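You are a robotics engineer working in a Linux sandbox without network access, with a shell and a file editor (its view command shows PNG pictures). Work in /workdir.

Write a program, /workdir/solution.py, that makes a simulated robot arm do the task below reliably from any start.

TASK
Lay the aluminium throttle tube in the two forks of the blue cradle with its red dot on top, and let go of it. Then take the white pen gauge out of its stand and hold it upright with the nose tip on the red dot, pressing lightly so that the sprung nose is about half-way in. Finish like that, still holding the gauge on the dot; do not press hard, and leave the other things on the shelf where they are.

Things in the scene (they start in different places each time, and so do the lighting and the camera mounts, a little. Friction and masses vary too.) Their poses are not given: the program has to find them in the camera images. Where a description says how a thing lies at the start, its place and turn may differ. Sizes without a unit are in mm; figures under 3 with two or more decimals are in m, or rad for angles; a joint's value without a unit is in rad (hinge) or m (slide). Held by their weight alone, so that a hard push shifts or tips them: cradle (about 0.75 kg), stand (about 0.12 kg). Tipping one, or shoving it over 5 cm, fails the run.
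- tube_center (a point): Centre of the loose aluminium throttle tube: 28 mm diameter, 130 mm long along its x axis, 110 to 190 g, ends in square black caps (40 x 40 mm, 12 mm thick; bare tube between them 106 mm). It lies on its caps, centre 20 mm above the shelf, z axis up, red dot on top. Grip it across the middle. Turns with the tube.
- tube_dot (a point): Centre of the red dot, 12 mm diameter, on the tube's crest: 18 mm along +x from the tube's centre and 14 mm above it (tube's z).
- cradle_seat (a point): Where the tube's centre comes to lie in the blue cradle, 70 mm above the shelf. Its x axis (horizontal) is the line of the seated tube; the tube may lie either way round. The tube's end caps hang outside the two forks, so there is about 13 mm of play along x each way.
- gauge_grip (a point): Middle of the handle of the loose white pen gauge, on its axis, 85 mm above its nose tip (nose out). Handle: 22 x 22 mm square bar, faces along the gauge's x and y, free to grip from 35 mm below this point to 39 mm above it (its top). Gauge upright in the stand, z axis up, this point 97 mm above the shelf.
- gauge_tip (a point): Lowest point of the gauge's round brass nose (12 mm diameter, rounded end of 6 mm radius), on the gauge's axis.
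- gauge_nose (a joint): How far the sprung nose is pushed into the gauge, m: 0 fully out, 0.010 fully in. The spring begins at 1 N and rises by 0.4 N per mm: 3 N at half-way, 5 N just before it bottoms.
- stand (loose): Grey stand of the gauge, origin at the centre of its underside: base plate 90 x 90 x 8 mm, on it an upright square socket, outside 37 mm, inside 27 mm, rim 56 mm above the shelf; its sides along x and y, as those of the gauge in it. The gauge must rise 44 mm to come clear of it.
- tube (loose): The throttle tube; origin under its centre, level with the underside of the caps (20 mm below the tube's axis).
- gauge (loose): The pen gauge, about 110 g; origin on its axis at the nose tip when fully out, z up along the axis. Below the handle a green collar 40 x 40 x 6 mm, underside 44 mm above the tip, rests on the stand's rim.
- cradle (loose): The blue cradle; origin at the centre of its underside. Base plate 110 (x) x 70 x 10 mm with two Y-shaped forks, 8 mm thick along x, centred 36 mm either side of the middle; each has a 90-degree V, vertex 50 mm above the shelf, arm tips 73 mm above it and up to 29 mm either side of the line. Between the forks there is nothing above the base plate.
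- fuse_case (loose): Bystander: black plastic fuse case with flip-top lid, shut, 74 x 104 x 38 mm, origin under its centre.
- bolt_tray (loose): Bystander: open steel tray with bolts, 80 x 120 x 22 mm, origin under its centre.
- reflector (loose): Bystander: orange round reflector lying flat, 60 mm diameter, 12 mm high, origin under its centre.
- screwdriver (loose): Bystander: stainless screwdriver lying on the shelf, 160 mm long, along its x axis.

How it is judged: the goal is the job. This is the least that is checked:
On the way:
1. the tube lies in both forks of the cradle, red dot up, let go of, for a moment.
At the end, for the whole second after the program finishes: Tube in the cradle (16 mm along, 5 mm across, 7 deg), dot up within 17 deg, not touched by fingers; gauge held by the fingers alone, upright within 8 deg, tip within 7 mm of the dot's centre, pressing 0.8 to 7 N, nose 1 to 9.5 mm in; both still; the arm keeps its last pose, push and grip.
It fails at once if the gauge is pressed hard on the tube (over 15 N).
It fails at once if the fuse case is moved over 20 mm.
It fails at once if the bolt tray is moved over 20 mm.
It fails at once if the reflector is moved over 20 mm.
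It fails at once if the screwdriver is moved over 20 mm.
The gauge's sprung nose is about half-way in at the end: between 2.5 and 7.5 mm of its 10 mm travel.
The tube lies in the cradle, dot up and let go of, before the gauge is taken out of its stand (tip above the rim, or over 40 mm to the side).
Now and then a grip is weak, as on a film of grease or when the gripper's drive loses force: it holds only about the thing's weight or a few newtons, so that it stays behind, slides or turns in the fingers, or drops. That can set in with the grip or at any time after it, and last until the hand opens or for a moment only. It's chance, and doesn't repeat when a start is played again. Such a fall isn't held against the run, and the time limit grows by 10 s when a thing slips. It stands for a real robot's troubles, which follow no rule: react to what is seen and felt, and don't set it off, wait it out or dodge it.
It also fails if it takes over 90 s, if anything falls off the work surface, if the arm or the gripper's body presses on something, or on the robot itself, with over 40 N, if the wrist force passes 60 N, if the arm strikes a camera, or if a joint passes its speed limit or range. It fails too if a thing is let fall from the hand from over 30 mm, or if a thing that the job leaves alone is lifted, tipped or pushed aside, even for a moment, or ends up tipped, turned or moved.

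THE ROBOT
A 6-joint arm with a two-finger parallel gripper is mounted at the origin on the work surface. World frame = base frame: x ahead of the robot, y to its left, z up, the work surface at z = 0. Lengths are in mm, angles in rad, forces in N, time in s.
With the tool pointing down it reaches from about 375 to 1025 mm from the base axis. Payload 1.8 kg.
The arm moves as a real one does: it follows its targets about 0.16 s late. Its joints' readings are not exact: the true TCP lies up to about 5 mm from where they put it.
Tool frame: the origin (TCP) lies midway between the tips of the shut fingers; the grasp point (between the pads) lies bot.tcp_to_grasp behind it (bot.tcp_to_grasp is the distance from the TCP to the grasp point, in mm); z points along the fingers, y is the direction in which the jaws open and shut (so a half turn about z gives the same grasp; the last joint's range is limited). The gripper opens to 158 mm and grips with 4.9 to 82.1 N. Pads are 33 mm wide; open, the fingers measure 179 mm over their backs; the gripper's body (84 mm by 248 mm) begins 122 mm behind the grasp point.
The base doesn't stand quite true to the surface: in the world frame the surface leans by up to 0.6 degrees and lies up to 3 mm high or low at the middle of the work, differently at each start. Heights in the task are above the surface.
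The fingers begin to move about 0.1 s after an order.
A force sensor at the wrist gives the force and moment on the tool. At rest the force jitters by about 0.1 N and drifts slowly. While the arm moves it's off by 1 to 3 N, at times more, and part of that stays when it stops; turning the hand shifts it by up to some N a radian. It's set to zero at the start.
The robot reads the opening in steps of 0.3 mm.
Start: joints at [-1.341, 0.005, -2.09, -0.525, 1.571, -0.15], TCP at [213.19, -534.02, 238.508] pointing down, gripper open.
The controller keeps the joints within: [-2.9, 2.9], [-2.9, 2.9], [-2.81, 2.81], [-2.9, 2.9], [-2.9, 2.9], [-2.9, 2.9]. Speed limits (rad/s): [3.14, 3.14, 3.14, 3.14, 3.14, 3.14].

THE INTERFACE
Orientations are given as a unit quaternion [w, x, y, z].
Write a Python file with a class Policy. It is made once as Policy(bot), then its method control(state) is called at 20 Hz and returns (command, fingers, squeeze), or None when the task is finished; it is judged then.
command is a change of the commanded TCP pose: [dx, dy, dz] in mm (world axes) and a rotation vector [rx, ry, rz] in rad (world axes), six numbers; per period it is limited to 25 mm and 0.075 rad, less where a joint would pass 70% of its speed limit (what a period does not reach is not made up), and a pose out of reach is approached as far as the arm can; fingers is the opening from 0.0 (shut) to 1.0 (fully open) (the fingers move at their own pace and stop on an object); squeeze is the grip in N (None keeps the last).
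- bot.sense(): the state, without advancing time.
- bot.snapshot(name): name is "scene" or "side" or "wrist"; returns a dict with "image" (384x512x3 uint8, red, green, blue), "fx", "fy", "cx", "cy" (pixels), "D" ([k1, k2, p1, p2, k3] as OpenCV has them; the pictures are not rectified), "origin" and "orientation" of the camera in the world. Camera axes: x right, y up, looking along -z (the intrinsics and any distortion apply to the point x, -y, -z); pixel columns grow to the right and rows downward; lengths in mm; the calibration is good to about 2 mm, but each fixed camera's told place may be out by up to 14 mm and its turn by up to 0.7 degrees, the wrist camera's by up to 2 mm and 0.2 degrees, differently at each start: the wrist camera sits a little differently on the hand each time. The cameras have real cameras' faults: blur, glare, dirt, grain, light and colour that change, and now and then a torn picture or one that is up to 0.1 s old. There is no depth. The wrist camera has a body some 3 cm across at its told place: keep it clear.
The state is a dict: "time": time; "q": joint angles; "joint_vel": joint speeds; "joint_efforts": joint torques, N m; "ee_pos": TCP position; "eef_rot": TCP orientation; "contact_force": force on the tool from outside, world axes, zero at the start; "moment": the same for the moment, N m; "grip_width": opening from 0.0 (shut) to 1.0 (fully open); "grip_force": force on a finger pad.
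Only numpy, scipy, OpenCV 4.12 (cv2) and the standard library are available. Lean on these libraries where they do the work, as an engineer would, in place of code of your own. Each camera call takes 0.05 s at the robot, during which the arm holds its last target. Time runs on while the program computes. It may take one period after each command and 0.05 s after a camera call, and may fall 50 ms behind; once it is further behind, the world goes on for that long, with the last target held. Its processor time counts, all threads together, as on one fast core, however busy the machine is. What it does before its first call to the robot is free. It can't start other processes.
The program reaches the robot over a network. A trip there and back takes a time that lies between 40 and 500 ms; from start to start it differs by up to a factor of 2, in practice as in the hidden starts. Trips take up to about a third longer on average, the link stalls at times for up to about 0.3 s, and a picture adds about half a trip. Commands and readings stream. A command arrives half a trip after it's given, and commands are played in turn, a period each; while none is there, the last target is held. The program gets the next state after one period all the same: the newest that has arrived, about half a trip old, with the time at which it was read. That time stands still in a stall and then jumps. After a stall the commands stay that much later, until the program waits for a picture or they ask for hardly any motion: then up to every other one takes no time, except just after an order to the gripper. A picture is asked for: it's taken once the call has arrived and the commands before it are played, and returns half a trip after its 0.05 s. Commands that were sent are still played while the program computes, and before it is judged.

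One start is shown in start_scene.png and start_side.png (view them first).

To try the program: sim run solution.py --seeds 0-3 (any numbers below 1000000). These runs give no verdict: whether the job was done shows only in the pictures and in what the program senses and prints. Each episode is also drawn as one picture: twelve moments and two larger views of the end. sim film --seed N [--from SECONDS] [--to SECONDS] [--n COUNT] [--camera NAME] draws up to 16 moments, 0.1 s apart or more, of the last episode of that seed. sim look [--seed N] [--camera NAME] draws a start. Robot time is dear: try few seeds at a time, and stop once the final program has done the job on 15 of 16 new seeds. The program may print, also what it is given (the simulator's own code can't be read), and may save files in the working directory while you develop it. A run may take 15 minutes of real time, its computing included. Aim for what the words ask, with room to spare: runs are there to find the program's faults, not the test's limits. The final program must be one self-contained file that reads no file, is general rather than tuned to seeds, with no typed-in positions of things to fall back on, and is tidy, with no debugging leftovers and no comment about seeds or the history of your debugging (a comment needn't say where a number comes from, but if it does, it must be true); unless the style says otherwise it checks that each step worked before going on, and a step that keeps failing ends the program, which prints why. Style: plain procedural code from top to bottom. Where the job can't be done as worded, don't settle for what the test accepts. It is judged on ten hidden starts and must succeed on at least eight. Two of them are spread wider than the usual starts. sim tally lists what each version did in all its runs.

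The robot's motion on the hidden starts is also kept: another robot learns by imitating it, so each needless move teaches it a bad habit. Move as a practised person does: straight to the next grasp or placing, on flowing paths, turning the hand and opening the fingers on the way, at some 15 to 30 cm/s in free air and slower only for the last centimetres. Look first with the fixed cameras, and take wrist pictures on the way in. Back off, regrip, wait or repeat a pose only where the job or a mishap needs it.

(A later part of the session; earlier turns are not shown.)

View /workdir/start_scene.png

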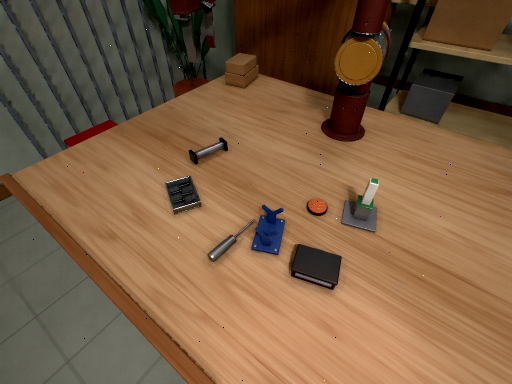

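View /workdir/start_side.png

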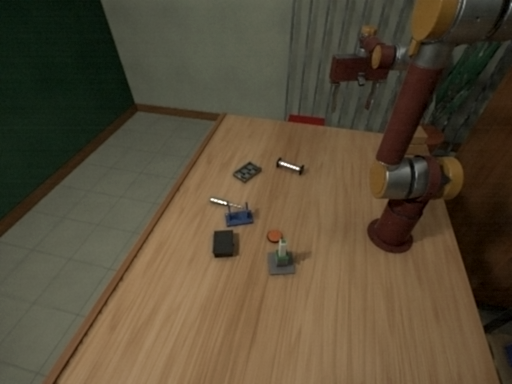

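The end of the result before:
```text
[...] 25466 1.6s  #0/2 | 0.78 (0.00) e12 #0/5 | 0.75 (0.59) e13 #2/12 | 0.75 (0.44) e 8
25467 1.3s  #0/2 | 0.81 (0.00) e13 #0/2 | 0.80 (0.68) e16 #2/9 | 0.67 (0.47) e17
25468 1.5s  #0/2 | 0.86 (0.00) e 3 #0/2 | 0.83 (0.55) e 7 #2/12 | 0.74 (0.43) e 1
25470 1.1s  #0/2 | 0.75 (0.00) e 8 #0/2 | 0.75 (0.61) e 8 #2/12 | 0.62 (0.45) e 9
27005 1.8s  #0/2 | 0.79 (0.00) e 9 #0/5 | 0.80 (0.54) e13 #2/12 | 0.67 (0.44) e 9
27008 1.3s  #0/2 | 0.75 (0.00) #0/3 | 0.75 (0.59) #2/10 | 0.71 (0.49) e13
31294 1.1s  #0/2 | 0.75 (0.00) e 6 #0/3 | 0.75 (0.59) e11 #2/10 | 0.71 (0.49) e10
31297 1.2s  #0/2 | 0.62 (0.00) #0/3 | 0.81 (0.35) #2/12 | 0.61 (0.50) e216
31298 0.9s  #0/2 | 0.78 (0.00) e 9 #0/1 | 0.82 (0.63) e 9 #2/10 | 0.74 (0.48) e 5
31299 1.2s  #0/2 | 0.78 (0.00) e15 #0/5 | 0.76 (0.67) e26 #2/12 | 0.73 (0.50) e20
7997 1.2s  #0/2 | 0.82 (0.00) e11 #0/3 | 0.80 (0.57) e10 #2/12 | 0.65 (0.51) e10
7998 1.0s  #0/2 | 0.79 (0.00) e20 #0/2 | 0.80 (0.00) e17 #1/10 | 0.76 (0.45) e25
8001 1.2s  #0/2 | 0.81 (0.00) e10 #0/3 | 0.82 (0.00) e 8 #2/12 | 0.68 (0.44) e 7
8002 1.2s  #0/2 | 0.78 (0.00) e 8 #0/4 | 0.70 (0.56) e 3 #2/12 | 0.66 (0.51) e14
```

```bash
cd /workdir && cat -n solution.py | sed -n 1,430p
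```

```bash
cd /workdir && cat -n solution.py | sed -n 431,900p
```

```text
     1	"""Lay the throttle tube in its cradle, then hold the pen gauge on the tube's red dot.
     2	
     3	The fixed cameras give rough places. On the way in to each grasp or placing, the thing's shape
     4	is fitted to a wrist picture. Contacts are made by feel. Units: mm, rad, N, s.
     5	"""
     6	import itertools
     7	from collections import namedtuple
     8	from types import SimpleNamespace
     9	
    10	import cv2
    11	import numpy as np
    12	from scipy.ndimage import convolve1d, gaussian_filter1d
    13	from scipy.spatial.transform import Rotation
    14	
    15	cv2.setNumThreads(1)
    16	
    17	
    18	# ---------------------------------------------------------------- geometry
    19	
    20	X, Y, Z = np.eye(3)
    21	Pose = namedtuple("Pose", "p R")
    22	
    23	
    24	def matrix(quat):
    25	    return Rotation.from_quat(quat, scalar_first=True).as_matrix()
    26	
    27	
    28	def turn(vector):
    29	    return Rotation.from_rotvec(vector).as_matrix()
    30	
    31	
    32	def rotvec(R):
    33	    return Rotation.from_matrix(R).as_rotvec()
    34	
    35	
    36	def angle_between(a, b):
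    37	    return np.linalg.norm(rotvec(a.R @ b.R.T))
    38	
    39	
    40	def compose(a, b):
    41	    return Pose(a.p + a.R @ b.p, a.R @ b.R)
    42	
    43	
    44	def inverse(a):
    45	    return Pose(-a.R.T @ a.p, a.R.T)
    46	
    47	
    48	def shifted(pose, offset):
    49	    return Pose(pose.p + offset, pose.R)
    50	
    51	
    52	def swung(pose, axis, degrees):
    53	    """The pose turned about one of its own axes by each of the angles."""
    54	    return [Pose(pose.p, pose.R @ turn(np.radians(angle) * axis)) for angle in degrees]
    55	
    56	
    57	def azimuth(vector):
    58	    return np.arctan2(vector[1], vector[0])
    59	
    60	
    61	def level(pose):
    62	    """The pose with its heading kept and its z axis up."""
    63	    return Pose(pose.p, turn(azimuth(pose.R[:, 0]) * Z))
    64	
    65	
    66	def upright(point, height, yaws):
    67	    return [Pose(np.r_[point[:2], height], turn(yaw * Z)) for yaw in yaws]
    68	
    69	
    70	def wrap(angle, period=2 * np.pi):
    71	    return (angle + period / 2) % period - period / 2
    72	
    73	
    74	def box(centre, size, roll=0.0):
    75	    corners = np.array(list(itertools.product((-0.5, 0.5), repeat=3))) * size
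    76	    return corners @ turn(roll * X).T + centre
    77	
    78	
    79	# ---------------------------------------------------------------- shapes
    80	# A shape is a list of convex parts: (corners, expected cues). The cues say how a pixel differs
    81	# from the wooden shelf: darker, cooler, blue, green. The shapes' origins are the tube's centre,
    82	# the cradle's seat and the point where the gauge's handle is gripped.
    83	
    84	DARK_CUE, COOL_CUE, BLUE_CUE, GREEN_CUE = range(4)
    85	BLACK, METAL, GREY = (1, 0.7, 0, 0), (0.2, 0.8, 0, 0), (0.6, 1, 0, 0)
    86	WHITE, BLUE, GREEN = (0, 0.6, 0, 0), (0.8, 1, 1, 0), (0.6, 1, 0, 1.5)
    87	
    88	TUBE_RADIUS, TUBE_HEIGHT, SEAT_HEIGHT, DOT_ALONG = 14, 20, 70, 18
    89	HANDLE_WIDTH, GRIP_TO_TIP, GRIP_HEIGHT, GAUGE_TOP = 22, 73, 85, 136
    90	
    91	ROUNDED_CAP = np.vstack([box(0, size) for size in ([10.5, 36, 36], [8, 39.5, 36], [8, 36, 39.5])])
    92	BAR = np.array([[x, TUBE_RADIUS * np.cos(a), TUBE_RADIUS * np.sin(a)]
    93	                for x in (-54, 54) for a in np.arange(24) * np.pi / 12])
    94	TUBE = [(ROUNDED_CAP - 60 * X, BLACK), (ROUNDED_CAP + 60 * X, BLACK), (BAR, METAL)]
    95	
    96	CRADLE = [(box([0, 0, -65], [110, 70, 10]), BLUE)]
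    97	CRADLE += [(box([x, 0, -42], [8, 16, 36]), BLUE) for x in (-36, 36)]
    98	CRADLE += [(box([x, side * 11.6, -13.9], [8, 40.5, 8], side * np.pi / 4), BLUE)
    99	           for x in (-36, 36) for side in (-1, 1)]
   100	
   101	GAUGE = [(box([0, 0, -26], [40, 40, 6]), GREEN),
   102	         (np.vstack([box([0, 0, 12.5], [22, 22, 71]), box([0, 0, 49], [19, 19, 1])]), WHITE),
   103	         (box([0, 0, 50.5], [16.5, 16.5, 1]), GREEN)]
   104	GAUGE_IN_STAND = GAUGE + [(box([0, 0, -81], [90, 90, 8]), GREY), (box([0, 0, -53], [37, 37, 48]), GREY)]
   105	
   106	
   107	def hand_shape(opening):
   108	    """Parts, in the tool frame, that cover the hand in the wrist camera's view."""
   109	    # A finger's sections: z, half width, inner face, outer face.
   110	    sections = [(1, 17, -0.5, 8), (-26, 18, 0, 10), (-50, 20, 3.5, 25), (-135, 21, 3.5, 36)]
   111	    parts = [box([-12, 0, -134], [54, 220, 1])]
   112	    for side, pair in itertools.product((-1, 1), zip(sections, sections[1:])):
   113	        parts.append(np.array([[x, side * (opening / 2 + y), z] for z, half, *faces in pair
   114	                               for x in (-half, half) for y in faces]))
   115	    return [(corners, None) for corners in parts]
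   116	
   117	
   118	# ---------------------------------------------------------------- pictures
   119	
   120	def camera_pose(raw):
   121	    return Pose(np.array(raw["origin"]), matrix(raw["orientation"]))
   122	
   123	
   124	def project(shot, points):
   125	    p = (points - shot.camera.p) @ shot.camera.R * [1, -1, -1]
   126	    x, y = p[..., 0] / p[..., 2], p[..., 1] / p[..., 2]
   127	    k1, k2, p1, p2, k3 = shot.D
   128	    r = np.minimum(x * x + y * y, 1.5)  # the lens model doesn't hold far outside the picture
   129	    gain = 1 + r * (k1 + r * (k2 + r * k3))
   130	    u = x * gain + 2 * p1 * x * y + p2 * (r + 2 * x * x)
   131	    v = y * gain + 2 * p2 * x * y + p1 * (r + 2 * y * y)
   132	    return np.stack([u, v], -1) * shot.K.diagonal()[:2] + shot.K[:2, 2]
   133	
   134	
   135	def backproject(shot, pixel, height):
   136	    x, y = cv2.undistortPoints(np.array([[pixel]], float), shot.K, shot.D).ravel()
   137	    ray = shot.camera.R @ [x, -y, -1]
   138	    return shot.camera.p + ray * (height - shot.camera.p[2]) / ray[2]
   139	
   140	
   141	def in_view(shot, point):
   142	    x, y, z = (point - shot.camera.p) @ shot.camera.R
   143	    return max(abs(x) / shot.K[0, 2], abs(y) / shot.K[1, 2]) * shot.K[0, 0] < -z
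   144	
   145	
   146	def sample(image, pixels, border=0):
   147	    return cv2.remap(image, pixels.astype(np.float32), None, cv2.INTER_LINEAR, borderValue=border)
   148	
   149	
   150	def fill(image, pixels, value):
   151	    cv2.fillConvexPoly(image, cv2.convexHull(np.round(pixels * 16).astype(np.int32)), value, shift=4)
   152	
   153	
   154	def ramp(value, low, high):
   155	    return np.clip((value - low) / (high - low), 0, 1)
   156	
   157	
   158	def placed(shot, shape, pose):
   159	    """The shape's parts in the world, the farthest from the camera first."""
   160	    parts = [(corners @ pose.R.T + pose.p, cues) for corners, cues in shape]
   161	    return sorted(parts, key=lambda part: -np.linalg.norm(part[0].mean(0) - shot.camera.p))
   162	
   163	
   164	def masked(shot, shape, pose):
   165	    """The picture with whatever the shape covers left out."""
   166	    hidden = shot.hidden.copy()
   167	    for corners, _ in placed(shot, shape, pose):
   168	        fill(hidden, project(shot, corners), 1)
   169	    return SimpleNamespace(**{**vars(shot), "hidden": hidden})
   170	
   171	
   172	def against(shot, cradle):
   173	    """The picture with the cradle known to be in the background."""
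   174	    backdrop = np.zeros_like(shot.cues)
   175	    for corners, cues in placed(shot, CRADLE, cradle):
   176	        fill(backdrop, project(shot, corners), cues)
   177	    return SimpleNamespace(**{**vars(shot), "backdrop": backdrop})
   178	
   179	
   180	def develop(raw, window, cover=(), hand=None):
   181	    """Turn a snapshot into cue images. The shelf's local colour is a median over `window` pixels."""
   182	    image = cv2.medianBlur(raw["image"], 3)
   183	    shot = SimpleNamespace(
   184	        camera=camera_pose(raw), hand=hand, D=np.array(raw["D"]),
   185	        K=np.array([[raw["fx"], 0, raw["cx"]], [0, raw["fy"], raw["cy"]], [0, 0, 1]]),
   186	        rgb=cv2.GaussianBlur(raw["image"].astype(np.float32), None, 0.6),
   187	        hidden=np.zeros(image.shape[:2], np.float32), backdrop=None)
   188	    shot = masked(shot, cover, hand)
   189	
   190	    small, free = image[2::4, 2::4].copy(), shot.hidden[2::4, 2::4] == 0
   191	    r, g, b = cv2.split(small)
   192	    woody = free & (r > g) & (g > b) & (r < 250) & (r > 0.6 * np.median(r[free]))
   193	    wood = np.median(small[woody if woody.any() else free], axis=0).astype(np.float32)
   194	    small[~free] = wood
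   195	    shelf = cv2.resize(cv2.medianBlur(small, window // 4 | 1), image.shape[1::-1])
   196	
   197	    floor = np.float32(12)  # keeps the grain of dark pixels out of the colour ratios
   198	    logs = np.log(image + floor)
   199	    r, g, b = cv2.split(logs - np.log(shelf + floor))
   200	    dark, cool = ramp(-r, 0.25, 1.2), ramp(b - r, 0.08, 0.35)
   201	    r, g, b = cv2.split(logs - np.log(wood + floor))
   202	    blue, green = ramp(b - g, 0.45, 0.8), 1.5 * ramp(g - (r + b) / 2, 0.08, 0.35)
   203	    shot.cues, shot.red = cv2.merge([dark, cool, blue, green]), r - g
   204	    r, _, b = cv2.split(np.log(shelf + floor) - np.log(wood + floor))
   205	    shot.on_shelf = (b - r < 0.3) & (r > -1.2) | (r > 0.1)  # the local colour is woody, or overexposed
   206	    return shot
   207	
   208	
   209	# ---------------------------------------------------------------- finding things
   210	# A fit's doubt is how far off its start may be: three shifts and three turns in the shape's frame.
   211	
   212	STANDS_LEVEL = (5, 5, 2, 0.005, 0.005, 0.1)
   213	SEEN_BEFORE = (2, 3, 1.5, 0.005, 0.005, 0.02)
   214	IN_THE_FORKS = (3, 0.7, 1, 0.05, 0.005, 0.01)
   215	AS_GRIPPED = (1.5, 1.5, 1, 0.01, 0.01, 0.01)
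   216	SLIPPED = (1, 1, 8, 0.1, 0.1, 0.01)
   217	GOOD_SHARE = 0.5  # of a shape's outline, to be found in the picture
   218	
   219	
   220	def match(shot, shape, guesses, reach):
   221	    """Slide a drawing of each guessed pose up to `reach` sideways; return the best (score, pose)."""
   222	    cues = shot.cues * (1 - shot.hidden[..., None]) if shot.hidden.any() else shot.cues
   223	    if shot.backdrop is not None:
   224	        cradle = cv2.dilate(cues[..., BLUE_CUE] * shot.backdrop[..., BLUE_CUE], None)
   225	        cues = cues * (1 - cradle[..., None])
   226	    best = (0.0, guesses[0])
   227	    for guess in guesses:
   228	        if not in_view(shot, guess.p):
   229	            continue
   230	        scale = shot.K[0, 0] / np.linalg.norm(guess.p - shot.camera.p)
   231	        parts = [(project(shot, corners), value) for corners, value in placed(shot, shape, guess)]
   232	        pixels = np.vstack([part[0] for part in parts])
   233	        low = np.floor(pixels.min(0) - 12 * scale)
   234	        size = (np.ceil(pixels.max(0) + 12 * scale) - low).astype(int)
   235	        drawing = np.zeros((size[1], size[0], 4), np.float32)
   236	        for corners, value in parts:
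   237	            fill(drawing, corners - low, value)
   238	        pad = int(reach * scale)
   239	        window = cv2.warpAffine(cues, np.c_[np.eye(2), pad - low], size + 2 * pad, flags=cv2.INTER_NEAREST)
   240	        scores = cv2.matchTemplate(window, cv2.blur(drawing, (3, 3)), cv2.TM_CCOEFF_NORMED)
   241	        _, score, _, at = cv2.minMaxLoc(scores)
   242	        if score > best[0]:
   243	            best = (score, Pose(backproject(shot, project(shot, guess.p) + at - pad, guess.p[2]), guess.R))
   244	    return best
   245	
   246	
   247	def outline(shot, shape, pose):
   248	    """Visible outline points in the shape's frame, their outward image normals and cue steps."""
   249	    parts = placed(shot, shape, pose)
   250	    labels = np.zeros_like(shot.hidden)
   251	    points, normals, owners = [], [], []
   252	    for label, (corners, _) in enumerate(parts, 1):
   253	        pixels = project(shot, corners)
   254	        fill(labels, pixels, label)
   255	        hull = cv2.convexHull(pixels.astype(np.float32), returnPoints=False).ravel()
   256	        for a, b in zip(hull, np.roll(hull, -1)):
   257	            du, dv = pixels[b] - pixels[a]
   258	            length = np.hypot(du, dv)
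   259	            for t in np.arange(2, length - 1.5, 2) / length:
   260	                points.append(corners[a] + t * (corners[b] - corners[a]))
   261	                normals.append([dv / length, -du / length])
   262	                owners.append(label)
   263	    points, normals, owners = np.array(points), np.array(normals), np.array(owners)
   264	    probes = project(shot, points)[:, None] + normals[:, None] * np.array([[-2], [2]])
   265	    inside, outside = cv2.remap(labels, probes.astype(np.float32), None, cv2.INTER_NEAREST).astype(int).T
   266	    values = np.array([(0, 0, 0, 0)] + [value for _, value in parts])
   267	    near, far = values[inside], values[outside]
   268	    if shot.backdrop is not None:
   269	        far += sample(shot.backdrop, probes)[:, 1] * (outside == 0)[:, None]
   270	    steps = far - near
   271	    steps[(near != BLACK).any(1), DARK_CUE] *= 0.3  # shadows are dark too, though not black
   272	    keep = (inside == owners) & (outside < owners) & steps.any(1)
   273	    keep &= (near != METAL).any(1) | (far[:, BLUE_CUE] > 0)  # the bar's rim mirrors the wood
   274	    keep &= sample(shot.hidden, probes, border=1).max(1) == 0
   275	    return (points[keep] - pose.p) @ pose.R, normals[keep], steps[keep]
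   276	
   277	
   278	def find_edges(shot, pixels, normals, steps, spread):
   279	    """How far along each normal the expected edge lies, and whether there is one."""
   280	    offsets = np.arange(-8, 8.1, 0.25)
   281	    lines = pixels[:, None] + normals[:, None] * offsets[:, None]
   282	    cue_edge = gaussian_filter1d(np.einsum("ntc,nc->nt", sample(shot.cues, lines), steps), 4, order=1)
   283	    rgb_edge = np.linalg.norm(gaussian_filter1d(sample(shot.rgb, lines), 2, axis=1, order=1), axis=2)
   284	    strength = np.maximum(cue_edge, 0) * rgb_edge
   285	    peak = np.argmax(strength * np.exp(-0.5 * (offsets / spread) ** 2), axis=1)
   286	    near = strength * (np.abs(offsets - offsets[peak, None]) <= 1)
   287	    found = cue_edge[np.arange(len(peak)), peak] > 0.004 * np.linalg.norm(steps, axis=1)
   288	    return near @ offsets / (near.sum(1) + 1e-9), found
   289	
   290	
   291	def refine(shot, shape, start, doubt):
   292	    """Fit the shape's outline to the picture's edges; return (share of the outline found, pose)."""
   293	    def pose_at(x):
   294	        return compose(start, Pose(x[:3] * doubt[:3], turn(x[3:6] * doubt[3:])))
   295	
   296	    def pixels_at(x):
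   297	        pose = pose_at(x)
   298	        return project(shot, points @ pose.R.T + pose.p)
   299	
   300	    bloom = 0.5      # pixels by which blur may shift all edges outwards or inwards
   301	    x = np.zeros(7)  # the pose in units of the doubt, then the bloom
   302	    for spread in (4, 3, 2, 1.5, 1.5):
   303	        points, normals, steps = outline(shot, shape, pose_at(x))
   304	        if len(points) < 25:
   305	            return 0.0, start
   306	        pixels = pixels_at(x)
   307	        gaps, found = find_edges(shot, pixels, normals, steps, spread)
   308	        gaps -= bloom * x[6]
   309	        slopes = np.stack([((pixels_at(x + 0.01 * e) - pixels) * normals).sum(1) / 0.01 for e in np.eye(7)], 1)
   310	        slopes[:, 6] = bloom
   311	        step = np.zeros(7)
   312	        for _ in range(5):
   313	            weights = 0.5 * found / (1 + ((gaps - slopes @ step) / (spread / 2)) ** 2) ** 2
   314	            step = np.linalg.solve(slopes.T * weights @ slopes + np.eye(7), slopes.T * weights @ gaps - x)
   315	        x = x + step
   316	    return np.mean(found & (np.abs(gaps - slopes @ step) < 1.2)), pose_at(x)
   317	
   318	
   319	def locate(shot, shape, guesses, reach, doubt, least_share=GOOD_SHARE):
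   320	    """The shape's pose near one of the guesses, or None if the picture doesn't bear one out."""
   321	    score, pose = match(shot, shape, guesses, reach)
   322	    share, pose = refine(shot, shape, pose, doubt)
   323	    return pose if score > 0.2 and share > least_share else None
   324	
   325	
   326	def locate_held(shot, shape, held, slides):
   327	    """Where a held thing is, also if it has slid down or turned between the pads; or None."""
   328	    expected, jaws = compose(shot.hand, held), shot.hand.R[:, 1]
   329	    share, pose = refine(shot, shape, match(shot, shape, [expected], 5)[1], AS_GRIPPED)
   330	
   331	    pads = shot.hand.p - 12 * shot.hand.R[:, 2]
   332	    lever = expected.p - pads + jaws * np.clip((pose.p - expected.p) @ jaws, -2.5, 2.5)
   333	    swings = [turn(np.radians(angle) * jaws) for angle in range(-48, 49, 8)]
   334	    guesses = [Pose(pads + R @ (lever - slide * Z), R @ expected.R) for R in swings for slide in slides]
   335	    moved_share, moved = refine(shot, shape, match(shot, shape, guesses, 0)[1], SLIPPED)
   336	    slid = abs(moved.p[2] - expected.p[2]) > 5 and moved_share > share - 0.05
   337	    turned = angle_between(moved, expected) > 0.08 and moved_share > share + 0.15
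   338	    if slid or turned:
   339	        share, pose = moved_share, moved
   340	    return pose if share > GOOD_SHARE else None
   341	
   342	
   343	def locate_seated(shot, cradle, tube):
   344	    """The tube's pose if it lies in the cradle, rolled about as expected; or None."""
   345	    cradle = locate(masked(shot, TUBE, tube), CRADLE, [cradle], 6, SEEN_BEFORE)
   346	    if cradle is None:
   347	        return None
   348	    R = same_way(level(cradle), tube).R @ turn(roll_of(tube) * X)
   349	    guesses = [Pose(cradle.p + along * R[:, 0], R) for along in range(-14, 15, 2)]
   350	    return locate(against(shot, cradle), TUBE, guesses, 0, IN_THE_FORKS, least_share=0.35)
   351	
   352	
   353	def locate_loose(shot, cradle, tube):
   354	    """The tube's pose if it lies on the shelf near where expected; or None."""
   355	    return locate(against(shot, cradle), TUBE, swung(tube, Z, range(-18, 19, 4)), 55, STANDS_LEVEL)
   356	
   357	
   358	def find_dot(shot, tube):
   359	    """The tube's pose with +x and +z towards its red dot, or None if the dot isn't seen.
   360	
   361	    The tube's surface is unrolled, and the dot is what is redder than the rest of its stripe.
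   362	    """
   363	    along, angle = np.meshgrid(np.arange(-32, 32.1, 0.5), np.arange(-np.pi, np.pi, 0.5 / TUBE_RADIUS))
   364	    sight = tube.R.T @ (shot.camera.p - tube.p)
   365	    angle += np.arctan2(-sight[1], sight[2])
   366	    normals = np.dstack([0 * angle, -np.sin(angle), np.cos(angle)])
   367	    pixels = project(shot, tube.p + (along[..., None] * X + TUBE_RADIUS * normals) @ tube.R.T)
   368	    unseen = (sample(shot.hidden, pixels, border=1) > 0) | (normals @ sight < 0.3 * np.linalg.norm(sight))
   369	    red = np.ma.array(sample(shot.red, pixels), mask=unseen)
   370	    red = (red - np.ma.median(red, axis=1)[:, None]).filled(0) * (np.abs(np.abs(along) - DOT_ALONG) < 12)
   371	    red = cv2.GaussianBlur(red, None, 2)
   372	    _, peak, _, (column, row) = cv2.minMaxLoc(red)
   373	    labels = cv2.connectedComponents((red > peak / 2).astype(np.uint8))[1]
   374	    dot = labels == labels[row, column]
   375	    if peak < 0.13 or dot.sum() < 120:
   376	        return None
   377	    x, R = along[dot].mean(), tube.R @ turn(angle[dot].mean() * X)
   378	    return Pose(tube.p + (x - np.sign(x) * DOT_ALONG) * R[:, 0], R if x > 0 else R @ turn(np.pi * Z))
   379	
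   380	
   381	def candidates(shots, signs, count, taken):
   382	    """Places on the shelf, clear of the taken ones, that show all the signs, each a (cue, height)."""
   383	    x, y = np.meshgrid(np.arange(150, 1000, 6.0), np.arange(-620, 620, 6.0))
   384	    total = 1.0 * (np.abs(np.hypot(x, y) - 650) < 350)
   385	    weights = [(1 - shot.hidden) * np.maximum(cv2.erode(np.float32(shot.on_shelf), np.ones((9, 9))), 0.01)
   386	               for shot in shots]
   387	    for cue, height in signs:
   388	        points = np.dstack([x, y, np.full_like(x, height)])
   389	        views = [cv2.GaussianBlur(sample(shot.cues[..., cue] * weight, project(shot, points)), None, 4)
   390	                 for shot, weight in zip(shots, weights)]
   391	        total *= np.sqrt(views).mean(0) ** (1 / len(signs))
   392	    for point in taken:
   393	        total[np.hypot(x - point[0], y - point[1]) < 60] = 0
   394	    places, least = [], 0.3 * total.max()
   395	    while len(places) < count and total.max() > least:
   396	        places.append(np.array([x.flat[total.argmax()], y.flat[total.argmax()]]))
   397	        total[np.hypot(x - places[-1][0], y - places[-1][1]) < 80] = 0
   398	    return places
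   399	
   400	
   401	def search(shots, name, taken=()):
   402	    """The best (score, pose) of a thing in the fixed cameras' pictures, and these with it masked."""
   403	    shape, height, symmetry, signs, count = {
   404	        "cradle": (CRADLE, SEAT_HEIGHT, np.pi, [(BLUE_CUE, 10)], 2),
   405	        "gauge": (GAUGE_IN_STAND, GRIP_HEIGHT, np.pi / 2,
   406	                  [(GREEN_CUE, 59), (GREEN_CUE, GAUGE_TOP), (COOL_CUE, 8)], 5),
   407	        "tube": (TUBE, TUBE_HEIGHT, np.pi, [(COOL_CUE, TUBE_HEIGHT)], 12)}[name]
   408	    best = (0.0, None, shots)
   409	    for place in candidates(shots, signs, count, taken):
   410	        guesses = upright(place, height, np.arange(0, symmetry - 0.01, np.pi / 10))
   411	        scores, poses = zip(*[match(shot, shape, guesses, 55) for shot in shots])
   412	        centre = np.average([pose.p for pose in poses], axis=0, weights=np.power(scores, 4) + 1e-9)
   413	        if np.mean(scores) > best[0] and all(np.linalg.norm((centre - point)[:2]) > 50 for point in taken):
   414	            rest = [masked(shot, shape, pose) for shot, pose in zip(shots, poses)]
   415	            best = (np.mean(scores), Pose(centre, poses[np.argmax(scores)].R), rest)
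   416	    return best
   417	
   418	
   419	def roll_of(tube):
   420	    """How far the dot is turned from the top about the tube's x axis."""
   421	    return np.arctan2(tube.R[2, 1], tube.R[2, 2])
   422	
   423	
   424	def dot_of(tube):
   425	    return tube.p + tube.R @ [DOT_ALONG, 0, TUBE_RADIUS]
   426	
   427	
   428	def same_way(pose, other):
   429	    """The pose, turned end for end if need be so that its x axis runs the other's way."""
   430	    return pose if pose.R[:, 0] @ other.R[:, 0] > 0 else swung(pose, Z, [180])[0]
```

```text
   431	
   432	
   433	def is_seated(tube, cradle):
   434	    along, across, up = np.abs(compose(inverse(cradle), tube).p)
   435	    return along < 16 and across < 4 and up < 9 and abs(tube.R[:, 0] @ cradle.R[:, 0]) > np.cos(0.08)
   436	
   437	
   438	# ---------------------------------------------------------------- motion
   439	# Steps that take time are generators: each yield is one control period.
   440	
   441	PERIOD = 0.05
   442	FAST, BRISK, GENTLE = 280, 170, 70   # mm/s
   443	TURN_RATE = 1.25                     # rad/s
   444	BLEND = np.hanning(13)[1:-1]         # smooths starts, corners and stops
   445	FULL_OPENING, GRASP_OPENING, SQUEEZE = 158, 48, 20
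   446	DOWN = np.diag([1.0, -1.0, -1.0])    # the hand pointing down, its x along the thing's
   447	START_TCP = np.array([213.19, -534.02, 238.508])  # as commanded; the reading at the start sags below it
   448	
   449	
   450	class Failure(Exception):
   451	    """The job can't go on."""
   452	
   453	
   454	class Slip(Exception):
   455	    """The thing isn't in the fingers. `place` is where the hand then was."""
   456	
   457	    def __init__(self, place):
   458	        super().__init__()
   459	        self.place = place
   460	
   461	
   462	def sensed_pose(arm):
   463	    return Pose(np.array(arm.state["ee_pos"]), matrix(arm.state["eef_rot"]))
   464	
   465	
   466	def sensed_lift(arm):
   467	    return arm.state["contact_force"][2]
   468	
   469	
   470	def sensed_opening(arm):
   471	    return arm.state["grip_width"] * FULL_OPENING
   472	
   473	
   474	def send(arm, target):
   475	    """Command a pose for one period. If the held thing is gone, brake and raise Slip."""
   476	    change = np.r_[target.p - arm.target.p, rotvec(target.R @ arm.target.R.T)]
   477	    lost, place = arm.held is not None and sensed_opening(arm) < arm.held_width - 8, sensed_pose(arm).p
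   478	    for share in (0.8, 0.6, 0.4, 0.2) if lost else (1.0,):
   479	        arm.target = Pose(arm.target.p + share * change[:3], turn(share * change[3:]) @ arm.target.R)
   480	        yield share * change, arm.opening / FULL_OPENING, SQUEEZE
   481	    if lost:
   482	        arm.held = None
   483	        raise Slip(place)
   484	
   485	
   486	def hold(arm, periods):
   487	    for _ in range(periods):
   488	        yield from send(arm, arm.target)
   489	
   490	
   491	def trajectory(start, legs):
   492	    """One pose per period along legs of (pose, speed), blended into one flowing motion."""
   493	    times, knots, last = [0.0], [np.r_[start.p, 0, 0, 0]], start
   494	    for pose, speed in legs:
   495	        duration = max(np.linalg.norm(pose.p - last.p) / speed, angle_between(pose, last) / TURN_RATE, 1e-3)
   496	        times.append(times[-1] + duration)
   497	        knots.append(np.r_[pose.p, rotvec(pose.R @ start.R.T)])
   498	        last = pose
   499	    ticks = np.arange(-4, times[-1] / PERIOD + 6) * PERIOD
   500	    rows = np.column_stack([np.interp(ticks, times, column) for column in np.transpose(knots)])
   501	    rows = convolve1d(rows, BLEND / BLEND.sum(), axis=0, mode="nearest")
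   502	    return [Pose(row[:3], turn(row[3:]) @ start.R) for row in rows]
   503	
   504	
   505	def move(arm, *legs):
   506	    for pose in trajectory(arm.target, legs):
   507	        yield from send(arm, pose)
   508	
   509	
   510	def route(start, goal, things, hang=0):
   511	    """Legs from start to goal: straight, but round the robot's base and over the gauge and the cradle.
   512	
   513	    `hang` is how far the load reaches below the fingertips.
   514	    """
   515	    line = goal.p - start.p
   516	    vias = {0.0: start.p, 1.0: goal.p}
   517	
   518	    def nearest(point):
   519	        share = (point[:2] - start.p[:2]) @ line[:2] / max(line[:2] @ line[:2], 1.0)
   520	        shares = sorted(vias)
   521	        return share, np.array([np.interp(share, shares, [vias[s][i] for s in shares]) for i in range(3)])
   522	
   523	    share, point = nearest(np.zeros(2))
   524	    if 0 < share < 1 and np.hypot(*point[:2]) < 390:
   525	        vias[share] = np.r_[point[:2] * 420 / np.hypot(*point[:2]), point[2]]
   526	    for thing, top in ((things.gauge, GAUGE_TOP + hang), (things.cradle, SEAT_HEIGHT + 5 + hang)):
   527	        share, point = nearest(thing.p)
   528	        if 0 < share < 1 and np.linalg.norm((point - thing.p)[:2]) < 120 and point[2] < top + 25:
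   529	            vias[share] = np.r_[point[:2], top + 40]
   530	    swing = rotvec(goal.R @ start.R.T)
   531	    return [(Pose(vias[share], turn(share * swing) @ start.R), FAST) for share in sorted(vias)[1:]]
   532	
   533	
   534	def handiest(arm, hands):
   535	    """Of equally good hand poses, the one with least turning that leaves the last joint room."""
   536	    def cost(hand):
   537	        swing = rotvec(hand.R @ arm.target.R.T)
   538	        joint = abs(arm.state["q"][5] + azimuth(hand.p) - azimuth(arm.target.p) - swing[2])
   539	        return np.linalg.norm(swing) + 0.6 * joint + 10 * (joint > 2.6)
   540	    return min(hands, key=cost)
   541	
   542	
   543	def grasps(arm, thing, ways):
   544	    """The hand poses that put the pads on the thing's origin, in `ways` equal turns about its z axis."""
   545	    pads = Pose(-arm.bot.tcp_to_grasp * Z, DOWN)
   546	    return [compose(pose, pads) for pose in swung(thing, Z, np.arange(ways) * 360 / ways)]
   547	
   548	
   549	def bearing(hand, way):
   550	    """The angle from the hand's x axis, on which side the camera sits, to a direction."""
   551	    return wrap(azimuth(way) - azimuth(hand.R[:, 0]))
   552	
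   553	
   554	def short_of(goal, start, distance, degrees):
   555	    """A pose `distance` before the goal, seeing it past the load at a bearing within `degrees`."""
   556	    angle = bearing(goal, goal.p - start.p)
   557	    angle = np.copysign(np.clip(abs(angle), *np.radians(degrees)), angle)
   558	    return shifted(goal, -distance * turn(angle * Z) @ level(goal).R[:, 0])
   559	
   560	
   561	def fixed_shots(arm):
   562	    return [develop(arm.bot.snapshot(name), 84) for name in ("scene", "side")]
   563	
   564	
   565	def glance(arm):
   566	    """Let the arm come to rest and take a wrist picture, with the hand masked."""
   567	    yield from hold(arm, 3)
   568	    raw = arm.bot.snapshot("wrist")
   569	    arm.state = arm.bot.sense()
   570	    hand = compose(camera_pose(raw), inverse(arm.mount))
   571	    if np.linalg.norm(hand.p - arm.target.p) > 12 or angle_between(hand, arm.target) > 0.05:
   572	        arm.target = hand  # the controller has cut commands short
   573	    return develop(raw, 240, hand_shape(sensed_opening(arm)), hand)
   574	
   575	
   576	def observe(arm, measure):
   577	    """What `measure` finds in a wrist picture, or None.
   578	
   579	    A second picture gets past a torn one, a third from a little aside past glare and dirt.
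   580	    """
   581	    for attempt in range(3):
   582	        if attempt == 2:
   583	            yield from move(arm, (shifted(arm.target, 12 * Z - 25 * arm.target.R[:, 0]), BRISK))
   584	        result = measure((yield from glance(arm)))
   585	        if result is not None:
   586	            return result
   587	    return None
   588	
   589	
   590	def grip(arm, hand, above, thing, width):
   591	    """Come in along the fingers from `above` away and shut them on the thing; else raise Slip."""
   592	    back = -hand.R[:, 2]
   593	    yield from move(arm, (shifted(hand, above * back), BRISK), (shifted(hand, 15 * back), BRISK), (hand, GENTLE))
   594	    arm.opening = 0
   595	    for _ in range(40):
   596	        yield from hold(arm, 1)
   597	        if abs(sensed_opening(arm) - width) < 4 and arm.state["grip_force"] > 2:
   598	            arm.held, arm.held_width = compose(inverse(hand), thing), width
   599	            return
   600	        if sensed_opening(arm) < width - 8:
   601	            break
   602	    arm.opening = GRASP_OPENING
   603	    yield from move(arm, (shifted(hand, above * back), BRISK))
   604	    raise Slip(hand.p)
   605	
   606	
   607	# ---------------------------------------------------------------- the tube
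   608	
   609	def sight_tube(arm, things):
   610	    """Go over the tube and measure its pose. Return whether it was there."""
   611	    hover = shifted(handiest(arm, grasps(arm, level(things.tube), 2)), 105 * Z)
   612	    yield from move(arm, *route(arm.target, hover, things))
   613	    find = locate_seated if is_seated(things.tube, things.cradle) else locate_loose
   614	    seen = []
   615	
   616	    def measure(shot):
   617	        tube = find(shot, things.cradle, things.tube)
   618	        if tube is None:
   619	            return None
   620	        seen.append(tube)
   621	        return find_dot(shot, tube)
   622	
   623	    tube = yield from observe(arm, measure)
   624	    if tube is None and seen and things.handled:
   625	        # The dot is underneath: take it to be a quarter to a half turn away, always on the same side.
   626	        quarters = swung(same_way(seen[-1], things.cradle), X, (0, 90, 180, 270))
   627	        tube = min(quarters, key=lambda pose: abs(roll_of(pose) - 2.3))
   628	    things.tube = tube or things.tube
   629	    return tube is not None
   630	
   631	
   632	def find_tube(arm, things, near):
   633	    """Find roughly where the tube has got to, with the wrist camera or else the fixed ones."""
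   634	    arm.opening = GRASP_OPENING
   635	    R = level(arm.target).R
   636	    clear = shifted(arm.target, max(160 - arm.target.p[2], 0) * Z)
   637	    yield from move(arm, (clear, BRISK), (Pose(np.r_[near[:2], 175] - 40 * R[:, 0], R @ DOWN), FAST))
   638	    shot = against((yield from glance(arm)), things.cradle)
   639	    score, things.tube = match(shot, TUBE, upright(near, TUBE_HEIGHT, np.arange(15) * np.pi / 15), 170)
   640	    seat_score, seated = match(shot, TUBE, swung(things.cradle, X, (0, 30, 60)), 14)
   641	    if seat_score > max(score - 0.05, 0.45):
   642	        things.tube = Pose(things.cradle.p, seated.R)
   643	    elif score < 0.6:
   644	        things.ruled_out.append(near)
   645	        _, _, shots = search(fixed_shots(arm), "cradle")
   646	        _, tube, _ = search(shots, "tube", [things.gauge.p, *things.ruled_out])
   647	        things.tube = tube or things.tube
   648	
   649	
   650	def lower_into_seat(arm, seat, legs):
   651	    """Follow the legs, creep down until the forks take the tube, and let go. Return the tube's pose."""
   652	    unloaded = [sensed_lift(arm)]
   653	    for pose in trajectory(arm.target, [*legs, (shifted(seat, 6 * Z), 55), (shifted(seat, -9 * Z), 7)]):
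   654	        yield from send(arm, pose)
   655	        if sensed_pose(arm).p[2] > seat.p[2] + 10:
   656	            unloaded.append(sensed_lift(arm))
   657	        elif len(unloaded) > 8 and sensed_lift(arm) - np.median(unloaded[-12:]) > 3:
   658	            break
   659	    # The commands ran ahead of the readings: take that push off before opening.
   660	    touched = Pose(np.r_[seat.p[:2], sensed_pose(arm).p[2] - 1], seat.R)
   661	    excess = touched.p - arm.target.p
   662	    for _ in range(3):
   663	        yield from send(arm, shifted(arm.target, excess / 3))
   664	    tube = compose(touched, arm.held)
   665	    arm.held, arm.opening = None, GRASP_OPENING
   666	    yield from hold(arm, 4)
   667	    return tube
   668	
   669	
   670	def seat_tube(arm, things):
   671	    """Grasp the tube and lay it in the cradle, rolling the dot upwards as far as the hand can lean."""
   672	    tube, seated = things.tube, is_seated(things.tube, things.cradle)
   673	    if not seated:
   674	        tube = Pose(tube.p, tube.R @ turn(-wrap(roll_of(tube), np.pi / 2) * X))  # it lies on its square caps
   675	    roll = roll_of(tube)
   676	    most_lean = np.radians(35 if np.linalg.norm((things.gauge.p - things.cradle.p)[:2]) > 240 else 18)
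   677	    lean = np.clip(roll / 2, -most_lean, most_lean) if seated else 0.0
   678	    roll_left = roll - lean - np.clip(roll - lean, -most_lean, most_lean)
   679	
   680	    # The pads go a little past the tube's axis, since fingertips above it would squeeze it out.
   681	    R = level(tube).R @ turn(lean * X)
   682	    grasp = handiest(arm, grasps(arm, Pose(tube.p - 2.5 * R[:, 2], R), 2))
   683	    things.handled = True
   684	    yield from grip(arm, grasp, 55, tube, 2 * TUBE_RADIUS)
   685	
   686	    def hand_at_seat():
   687	        seats = [Pose(seat.p, seat.R @ turn(roll_left * X)) for seat in swung(things.cradle, Z, (0, 180))]
   688	        return handiest(arm, [compose(seat, inverse(arm.held)) for seat in seats])
   689	
   690	    def measure(shot):
   691	        held = locate_held(shot, TUBE, arm.held, [0]) or compose(shot.hand, arm.held)
   692	        guesses = swung(things.cradle, Z, range(-18, 19, 6))
   693	        cradle = locate(masked(shot, TUBE, held), CRADLE, guesses, 55, STANDS_LEVEL)
   694	        return cradle and (level(cradle), compose(inverse(shot.hand), held))
   695	
   696	    if seated:
   697	        legs = [(shifted(grasp, 16 * Z), GENTLE), (shifted(hand_at_seat(), 16 * Z), GENTLE)]
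   698	    else:
   699	        lifted, seat = shifted(grasp, 85 * Z), level(hand_at_seat())
   700	        view = short_of(Pose(seat.p + 42 * Z, seat.R @ DOWN), grasp, 95, (60, 85))
   701	        yield from move(arm, (lifted, BRISK), *route(lifted, view, things, hang=8))
   702	        seen = yield from observe(arm, measure)
   703	        if seen is None:
   704	            raise Failure("the wrist camera doesn't show the cradle")
   705	        things.cradle, arm.held = seen
   706	        legs = [(shifted(hand_at_seat(), 36 * Z), FAST)]
   707	    tube = yield from lower_into_seat(arm, hand_at_seat(), legs)
   708	    things.tube = Pose(things.cradle.p, tube.R)
   709	
   710	
   711	def lay_tube(arm, things):
   712	    """Work on the tube until it is seen lying free in the cradle with its dot up."""
   713	    misses = 0
   714	    for _ in range(9):
   715	        if not (yield from sight_tube(arm, things)):
   716	            misses += 1
   717	            if misses == 3:
   718	                raise Failure("the tube can't be found")
   719	            print("The tube isn't where expected; looking for it.")
   720	            yield from find_tube(arm, things, things.tube.p)
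   721	        elif is_seated(things.tube, things.cradle) and abs(roll_of(things.tube)) < np.radians(11):
   722	            return
   723	        else:
   724	            try:
   725	                yield from seat_tube(arm, things)
   726	            except Slip as slip:
   727	                print("The tube has slipped; taking it again.")
   728	                yield from find_tube(arm, things, slip.place)
   729	    raise Failure("the tube doesn't come to lie in the cradle with its dot up")
   730	
   731	
   732	# ---------------------------------------------------------------- the gauge
   733	
   734	NOSE_PRELOAD, NOSE_RATE = 1.0, 0.4   # N, N/mm
   735	NOSE_DEPTH = 5.0                     # half-way in
   736	NOSE_FORCE = NOSE_PRELOAD + NOSE_RATE * NOSE_DEPTH
   737	CREEP = 13                           # mm/s
   738	
   739	
   740	def fetch_gauge(arm, things):
   741	    """Take the gauge out of its stand and carry it to just short of the dot."""
   742	    arm.opening = GRASP_OPENING
   743	    way = dot_of(things.tube) - things.gauge.p
   744	    facing = [hand for hand in grasps(arm, things.gauge, 4) if abs(bearing(hand, way)) < np.radians(100)]
   745	    yield from move(arm, (shifted(handiest(arm, facing), 100 * Z), FAST))
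   746	    guesses = swung(things.gauge, Z, range(-42, 46, 8))
   747	    gauge = yield from observe(arm, lambda shot: locate(shot, GAUGE_IN_STAND, guesses, 55, STANDS_LEVEL))
   748	    if gauge is None:
   749	        raise Failure("the wrist camera doesn't show the gauge in its stand")
   750	    things.gauge = level(gauge)
   751	    grasp = handiest(arm, grasps(arm, things.gauge, 4))
   752	    yield from grip(arm, grasp, 85, things.gauge, HANDLE_WIDTH)
   753	
   754	    # Lifted this far, even a gauge that has slid to the fingertips is clear of the stand.
   755	    lifted = shifted(grasp, 125 * Z)
   756	    over_dot = Pose(np.r_[dot_of(things.tube)[:2], lifted.p[2]], lifted.R)
   757	    yield from move(arm, (shifted(grasp, 15 * Z), GENTLE), (lifted, BRISK),
   758	                    (short_of(over_dot, lifted, 70, (0, 80)), FAST))
   759	
   760	
   761	def aim_gauge(arm, things):
   762	    """Measure the dot and the held gauge in one picture; return the hand's pose at first touch."""
   763	    def measure(shot):
   764	        gauge = locate_held(shot, GAUGE, arm.held, range(-12, 55, 6))
   765	        if gauge is None:
   766	            return None
   767	        shot = masked(shot, GAUGE, gauge)
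   768	        tube = locate_seated(shot, things.cradle, things.tube)
   769	        tube = tube and find_dot(shot, tube)
   770	        return tube and (tube, gauge, compose(inverse(shot.hand), gauge))
   771	
   772	    seen = yield from observe(arm, measure)
   773	    if seen is None:
   774	        raise Failure("the wrist camera doesn't show the seated tube's dot and the gauge in the hand")
   775	    things.tube, gauge, arm.held = seen
   776	    righted = Rotation.align_vectors(Z, gauge.R[:, 2])[0].as_matrix() @ gauge.R
   777	    return compose(Pose(dot_of(things.tube) + GRIP_TO_TIP * Z, righted), inverse(arm.held))
   778	
   779	
   780	def unloaded_reading(heights, lifts):
   781	    """The force sensor's reading without contact, from the spring's law fitted to a descent.
   782	
   783	    The heights are above the expected touch. Only the rest at the start and the slow part count.
   784	    """
   785	    heights, lifts = np.array(heights), np.array(lifts)
   786	    calm = (np.arange(len(heights)) < 5) | (heights < 18)
   787	    depths = np.arange(-30, 25, 0.25)[:, None] - heights[calm]
   788	    unloaded = lifts[calm] - np.where(depths > 0, NOSE_PRELOAD + NOSE_RATE * depths, 0)
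   789	    return unloaded[unloaded.var(1).argmin()].mean()
   790	
   791	
   792	def press(arm, touch):
   793	    """Come down on the dot until the force is that of the half-sunk nose. Return the unloaded reading."""
   794	    heights, lifts, zero, loaded = [], [], 0.0, False
   795	
   796	    def feel():
   797	        """Note the readings. The zero is final once the nose is well in: a weak grip may then slide."""
   798	        nonlocal zero, loaded
   799	        heights.append(sensed_pose(arm).p[2] - touch.p[2])
   800	        lifts.append(sensed_lift(arm))
   801	        if not loaded:
   802	            zero = unloaded_reading(heights, lifts)
   803	            loaded = heights[-1] < 15 and np.mean(lifts[-5:]) - zero > 2
   804	
   805	    goal = -NOSE_DEPTH
   806	    legs = [(shifted(touch, 35 * Z), FAST), (shifted(touch, 12 * Z), GENTLE), (shifted(touch, goal * Z), CREEP)]
   807	    for pose in trajectory(arm.target, legs):
   808	        yield from send(arm, pose)
   809	        feel()
   810	        if pose.p[2] < touch.p[2] + 2 or (heights[-1] < 15 and np.mean(lifts[-2:]) - zero > 2):
   811	            break
   812	
   813	    # Height and force are read together, so the spring's law gives the goal however late they arrive.
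   814	    for _ in range(240):
   815	        feel()
   816	        push, height = np.mean(lifts[-4:]) - zero, np.mean(heights[-4:])
   817	        command = arm.target.p[2] - touch.p[2]
   818	        still = np.ptp(heights[-7:]) < 0.3 and abs(command - height) < 1.5 and abs(goal - command) < 0.05
   819	        if still and abs(push - NOSE_FORCE) < 0.3:
   820	            return zero
   821	        if push > 1.4:
   822	            estimate = height + (push - NOSE_FORCE) / NOSE_RATE
   823	            if still:
   824	                goal += estimate - height
   825	            elif abs(estimate - goal) > 1.2:
   826	                goal = estimate
   827	        else:
   828	            goal = min(goal, height - NOSE_DEPTH + 1.5)
   829	        if goal < -30:
   830	            break
   831	        yield from send(arm, shifted(arm.target, np.clip(goal - command, -CREEP * PERIOD, CREEP * PERIOD) * Z))
   832	    raise Failure("the gauge's nose doesn't take up a steady light force")
   833	
   834	
   835	def check_gauge(arm, things, zero):
   836	    """Whether the gauge is seen upright on the dot and still presses as it should."""
   837	    for _ in range(2):
   838	        gauge = locate_held((yield from glance(arm)), GAUGE, arm.held, range(-18, 19, 6))
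   839	        if gauge:
   840	            break
   841	    else:
   842	        return False
   843	    lifts = []
   844	    for _ in range(4):
   845	        yield from hold(arm, 1)
   846	        lifts.append(sensed_lift(arm))
   847	    push = np.mean(lifts) - zero
   848	    miss = np.linalg.norm((gauge.p - GRIP_TO_TIP * gauge.R[:, 2] - dot_of(things.tube))[:2])
   849	    tilt = np.degrees(np.arccos(min(gauge.R[2, 2], 1)))
   850	    print(f"Gauge {miss:.1f} mm from the dot, {tilt:.1f} deg from upright, pressing {push:.1f} N; "
   851	          f"dot {abs(np.degrees(roll_of(things.tube))):.0f} deg from the top.")
   852	    return miss < 4 and tilt < 5 and abs(push - NOSE_FORCE) < 0.7
   853	
   854	
   855	def hold_gauge_on_dot(arm, things):
   856	    """Fetch the gauge and set it on the dot, until it is seen and felt to be there."""
   857	    for _ in range(4):
   858	        try:
   859	            yield from fetch_gauge(arm, things)
   860	            view = arm.target
   861	            for _ in range(3):
   862	                touch = yield from aim_gauge(arm, things)
   863	                zero = yield from press(arm, touch)
   864	                if (yield from check_gauge(arm, things, zero)):
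   865	                    return
   866	                yield from move(arm, (shifted(arm.target, 45 * Z), BRISK), (view, FAST))
   867	            raise Failure("the gauge doesn't stay upright on the dot")
   868	        except Slip as slip:
   869	            if np.linalg.norm((slip.place - things.gauge.p)[:2]) > 70:
   870	                raise Failure("the gauge has fallen outside its stand") from None
   871	            print("The gauge has slipped; taking it again.")
   872	    raise Failure("the gauge keeps slipping")
   873	
   874	
   875	# ---------------------------------------------------------------- the job
   876	
   877	def survey(arm):
   878	    """Rough poses of the cradle, the gauge and the tube. Poor pictures are taken again."""
   879	    for least_score in (0.55, 0.5, 0.42):
   880	        shots, found = fixed_shots(arm), {}
   881	        for name in ("cradle", "gauge", "tube"):
   882	            score, pose, shots = search(shots, name, [other.p for other in found.values()])
   883	            if score < least_score:
   884	                break
   885	            found[name] = pose
   886	        else:
   887	            return SimpleNamespace(**found, handled=False, ruled_out=[])
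   888	    raise Failure(f"the fixed cameras don't show the {name}")
   889	
   890	
   891	def job(arm):
   892	    # With the camera's place on the hand known, a wrist picture tells the hand's pose at its instant.
   893	    camera = camera_pose(arm.bot.snapshot("wrist"))
   894	    arm.state = arm.bot.sense()
   895	    arm.mount = compose(inverse(sensed_pose(arm)), camera)
   896	    arm.target = Pose(START_TCP, level(sensed_pose(arm)).R @ DOWN)
   897	
   898	    things = survey(arm)
   899	    yield from lay_tube(arm, things)
   900	    yield from hold_gauge_on_dot(arm, things)
```

```bash
cd /workdir && sed -n 900,960p solution.py; awk 'length>110{print FILENAME": "FNR": "length}' solution.py; cat dev/i.py; cat dev/inject.py; cat dev/tail.py; sim tally | tail -30
```

```text
    yield from hold_gauge_on_dot(arm, things)
    print("Done.")


class Policy:
    def __init__(self, bot):
        self.arm = SimpleNamespace(bot=bot, state=None, opening=GRASP_OPENING, held=None)
        self.steps = job(self.arm)

    def control(self, state):
        self.arm.state = state
        try:
            return next(self.steps, None)
        except Failure as failure:
            print(f"Stopped: {failure}.")
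            return None
solution.py: 309: 111
solution.py: 593: 113
solution.py: 806: 112
solution.py: 831: 111
from f import *
import solution as S,time
C=[0];_c=S.candidates
def c(*a):
    C[0]=_c(*a);return C[0]
S.candidates=c
sets=[(f[5:-4],[pickle.load(open(f,'rb'))[n] for n in('scene','side')],None) for f in sorted(glob.glob('data/p0_*pkl'))]
for f in sorted(glob.glob('data/run_*')):
    L=pickle.load(open(f,'rb'))
    if L['pics'][0]['name']!='wrist': continue
    sets.append((f[9:-4],L['pics'][1:3],L))
for n,raws,L in sets:
    t=time.process_time();shots=[develop(r,84) for r in raws];taken=[];out='';dt=0
    for name in('cradle','gauge','tube'):
        sc,P,rest=search(shots,name,taken);out+=' #%d/%d'%(np.argmin([np.linalg.norm(c-P.p[:2]) for c in C[0]]),len(C[0]));taken.append(P.p);t0=time.process_time();s2=search(shots,name,taken)[0];dt+=time.process_time()-t0;shots=rest
        out+=' | %.2f (%.2f)'%(sc,s2)
        if L:
            g=[g for g in L['fits'] if g['name']==dict(cradle='CRADLE',gauge='STAND',tube='TUBE')[name]]
            if g: out+=' e%2.0f'%np.linalg.norm((g[0]['pose'][0]-P.p)[:2])
    P=[s for s in L['st'] if s['where'].endswith('press')] if L else []
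    if 0:
        z=np.array([s['ee_pos'][2] for s in P]);F=np.array([s['contact_force'][2] for s in P]);out+=' rest %.2f zero'%np.median(F[:4])
        for off in (5,-2,-7):
            h=z-z[-1]-off
            for k in range(1,len(z)+1):
                zero=unloaded_reading(h[:k],F[:k])
                if h[k-1]<15 and F[max(k-5,0):k].mean()-zero>2: break
            out+=' %.2f'%zero
    print(n,'%.1fs'%(time.process_time()-t-dt),out)

_P2 = Policy
class Policy(_P2):
    n = None; k = 0; done = False
    def control(s, st):
        r = super().control(st); a = s.arm
        if r and not s.done and a.held is not None and a.held_width == INJ_WIDTH:
            s.k += 1
            if s.k >= INJ_AT and s.n is None: s.n = 6; print('inject at', st['time'], a.target.p)
        if r and s.n:
            s.n -= 1; s.done = True
            return r[0], (INJ_WIDTH + 6) / 158, r[2]
        return r


import pickle, os, traceback
np.set_printoptions(precision=1, suppress=True)
LOG = {'st': [], 'pics': [], 'fits': []}
_names = {id(v): k for k, v in dict(TUBE=TUBE, CRADLE=CRADLE, GAUGE=GAUGE, STAND=GAUGE_IN_STAND).items()}
_refine, _match, _last = refine, match, [0]
def match(*a):
    r = _match(*a); _last[0] = r[0]; return r
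def refine(shot, shape, start, doubt):
    r = _refine(shot, shape, start, doubt)
    LOG['fits'].append(dict(pic=len(LOG['pics']) - 1, name=_names.get(id(shape)), start=tuple(start), pose=tuple(r[1]), share=r[0], score=_last[0], hidden=shot.hidden > 0))
    return r
class Bot:
    def __init__(s, b): s.b = b; s.tcp_to_grasp = b.tcp_to_grasp; s.sense = b.sense
    def snapshot(s, n):
        r = s.b.snapshot(n); LOG['pics'].append(dict(r, name=n, st=s.b.sense())); return r
_Policy = Policy
class Policy(_Policy):
    def __init__(s, bot): super().__init__(Bot(bot))
    def control(s, st):
        try: r = super().control(st)
        except Exception: traceback.print_exc(); print(traceback.format_exc()); r = None
        g, names = s.steps, []
        while g is not None and hasattr(g, 'gi_code'): names.append(g.gi_code.co_name); g = g.gi_yieldfrom
        LOG['st'].append(dict(st, target=tuple(s.arm.target), where='/'.join(names[1:-1]), cmd=r))
        if r is None:
            f = '/workdir/data/run_%d.pkl' % os.getpid(); print(f); pickle.dump(LOG, open(f, 'wb'))
        return r
version 1, dev/probe0.py: 2 runs, on seeds 0-1; peak wrist force 1 N, highest fall 0 mm, largest shift of a thing to be left alone 0 mm
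version 2, dev/probe0.py: 14 runs, on seeds 2-15; peak wrist force 3 N, highest fall 0 mm, largest shift of a thing to be left alone 0 mm
version 3, dev/probe1.py: 4 runs, on seeds 0-3; peak wrist force 4 N, highest fall 0 mm, largest shift of a thing to be left alone 0 mm
version 4, dev/try.py: 2 runs, on seeds 0-1; peak wrist force 21 N, highest fall 0 mm, largest shift of a thing to be left alone 0 mm
version 5, dev/try.py: 4 runs, on seeds 1-4; peak wrist force 21 N, highest fall 1 mm, largest shift of a thing to be left alone 0 mm
version 6, dev/try.py: 8 runs, on seeds 5-12; peak wrist force 52 N, highest fall 0 mm, largest shift of a thing to be left alone 0 mm
version 7, dev/inj.py: 2 runs, on seeds 2-3; peak wrist force 15 N, highest fall 122 mm, largest shift of a thing to be left alone 0 mm
version 8, dev/inj.py: 2 runs, on seeds 7-8; peak wrist force 18 N, highest fall 62 mm, largest shift of a thing to be left alone 0 mm
version 9, dev/try.py: 6 runs, on seeds 6,9,11,13-15; peak wrist force 21 N, highest fall 0 mm, largest shift of a thing to be left alone 0 mm
version 10, dev/try.py: 8 runs, on seeds 15-22; peak wrist force 22 N, highest fall 0 mm, largest shift of a thing to be left alone 0 mm
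The program as it stands hasn't run.
```

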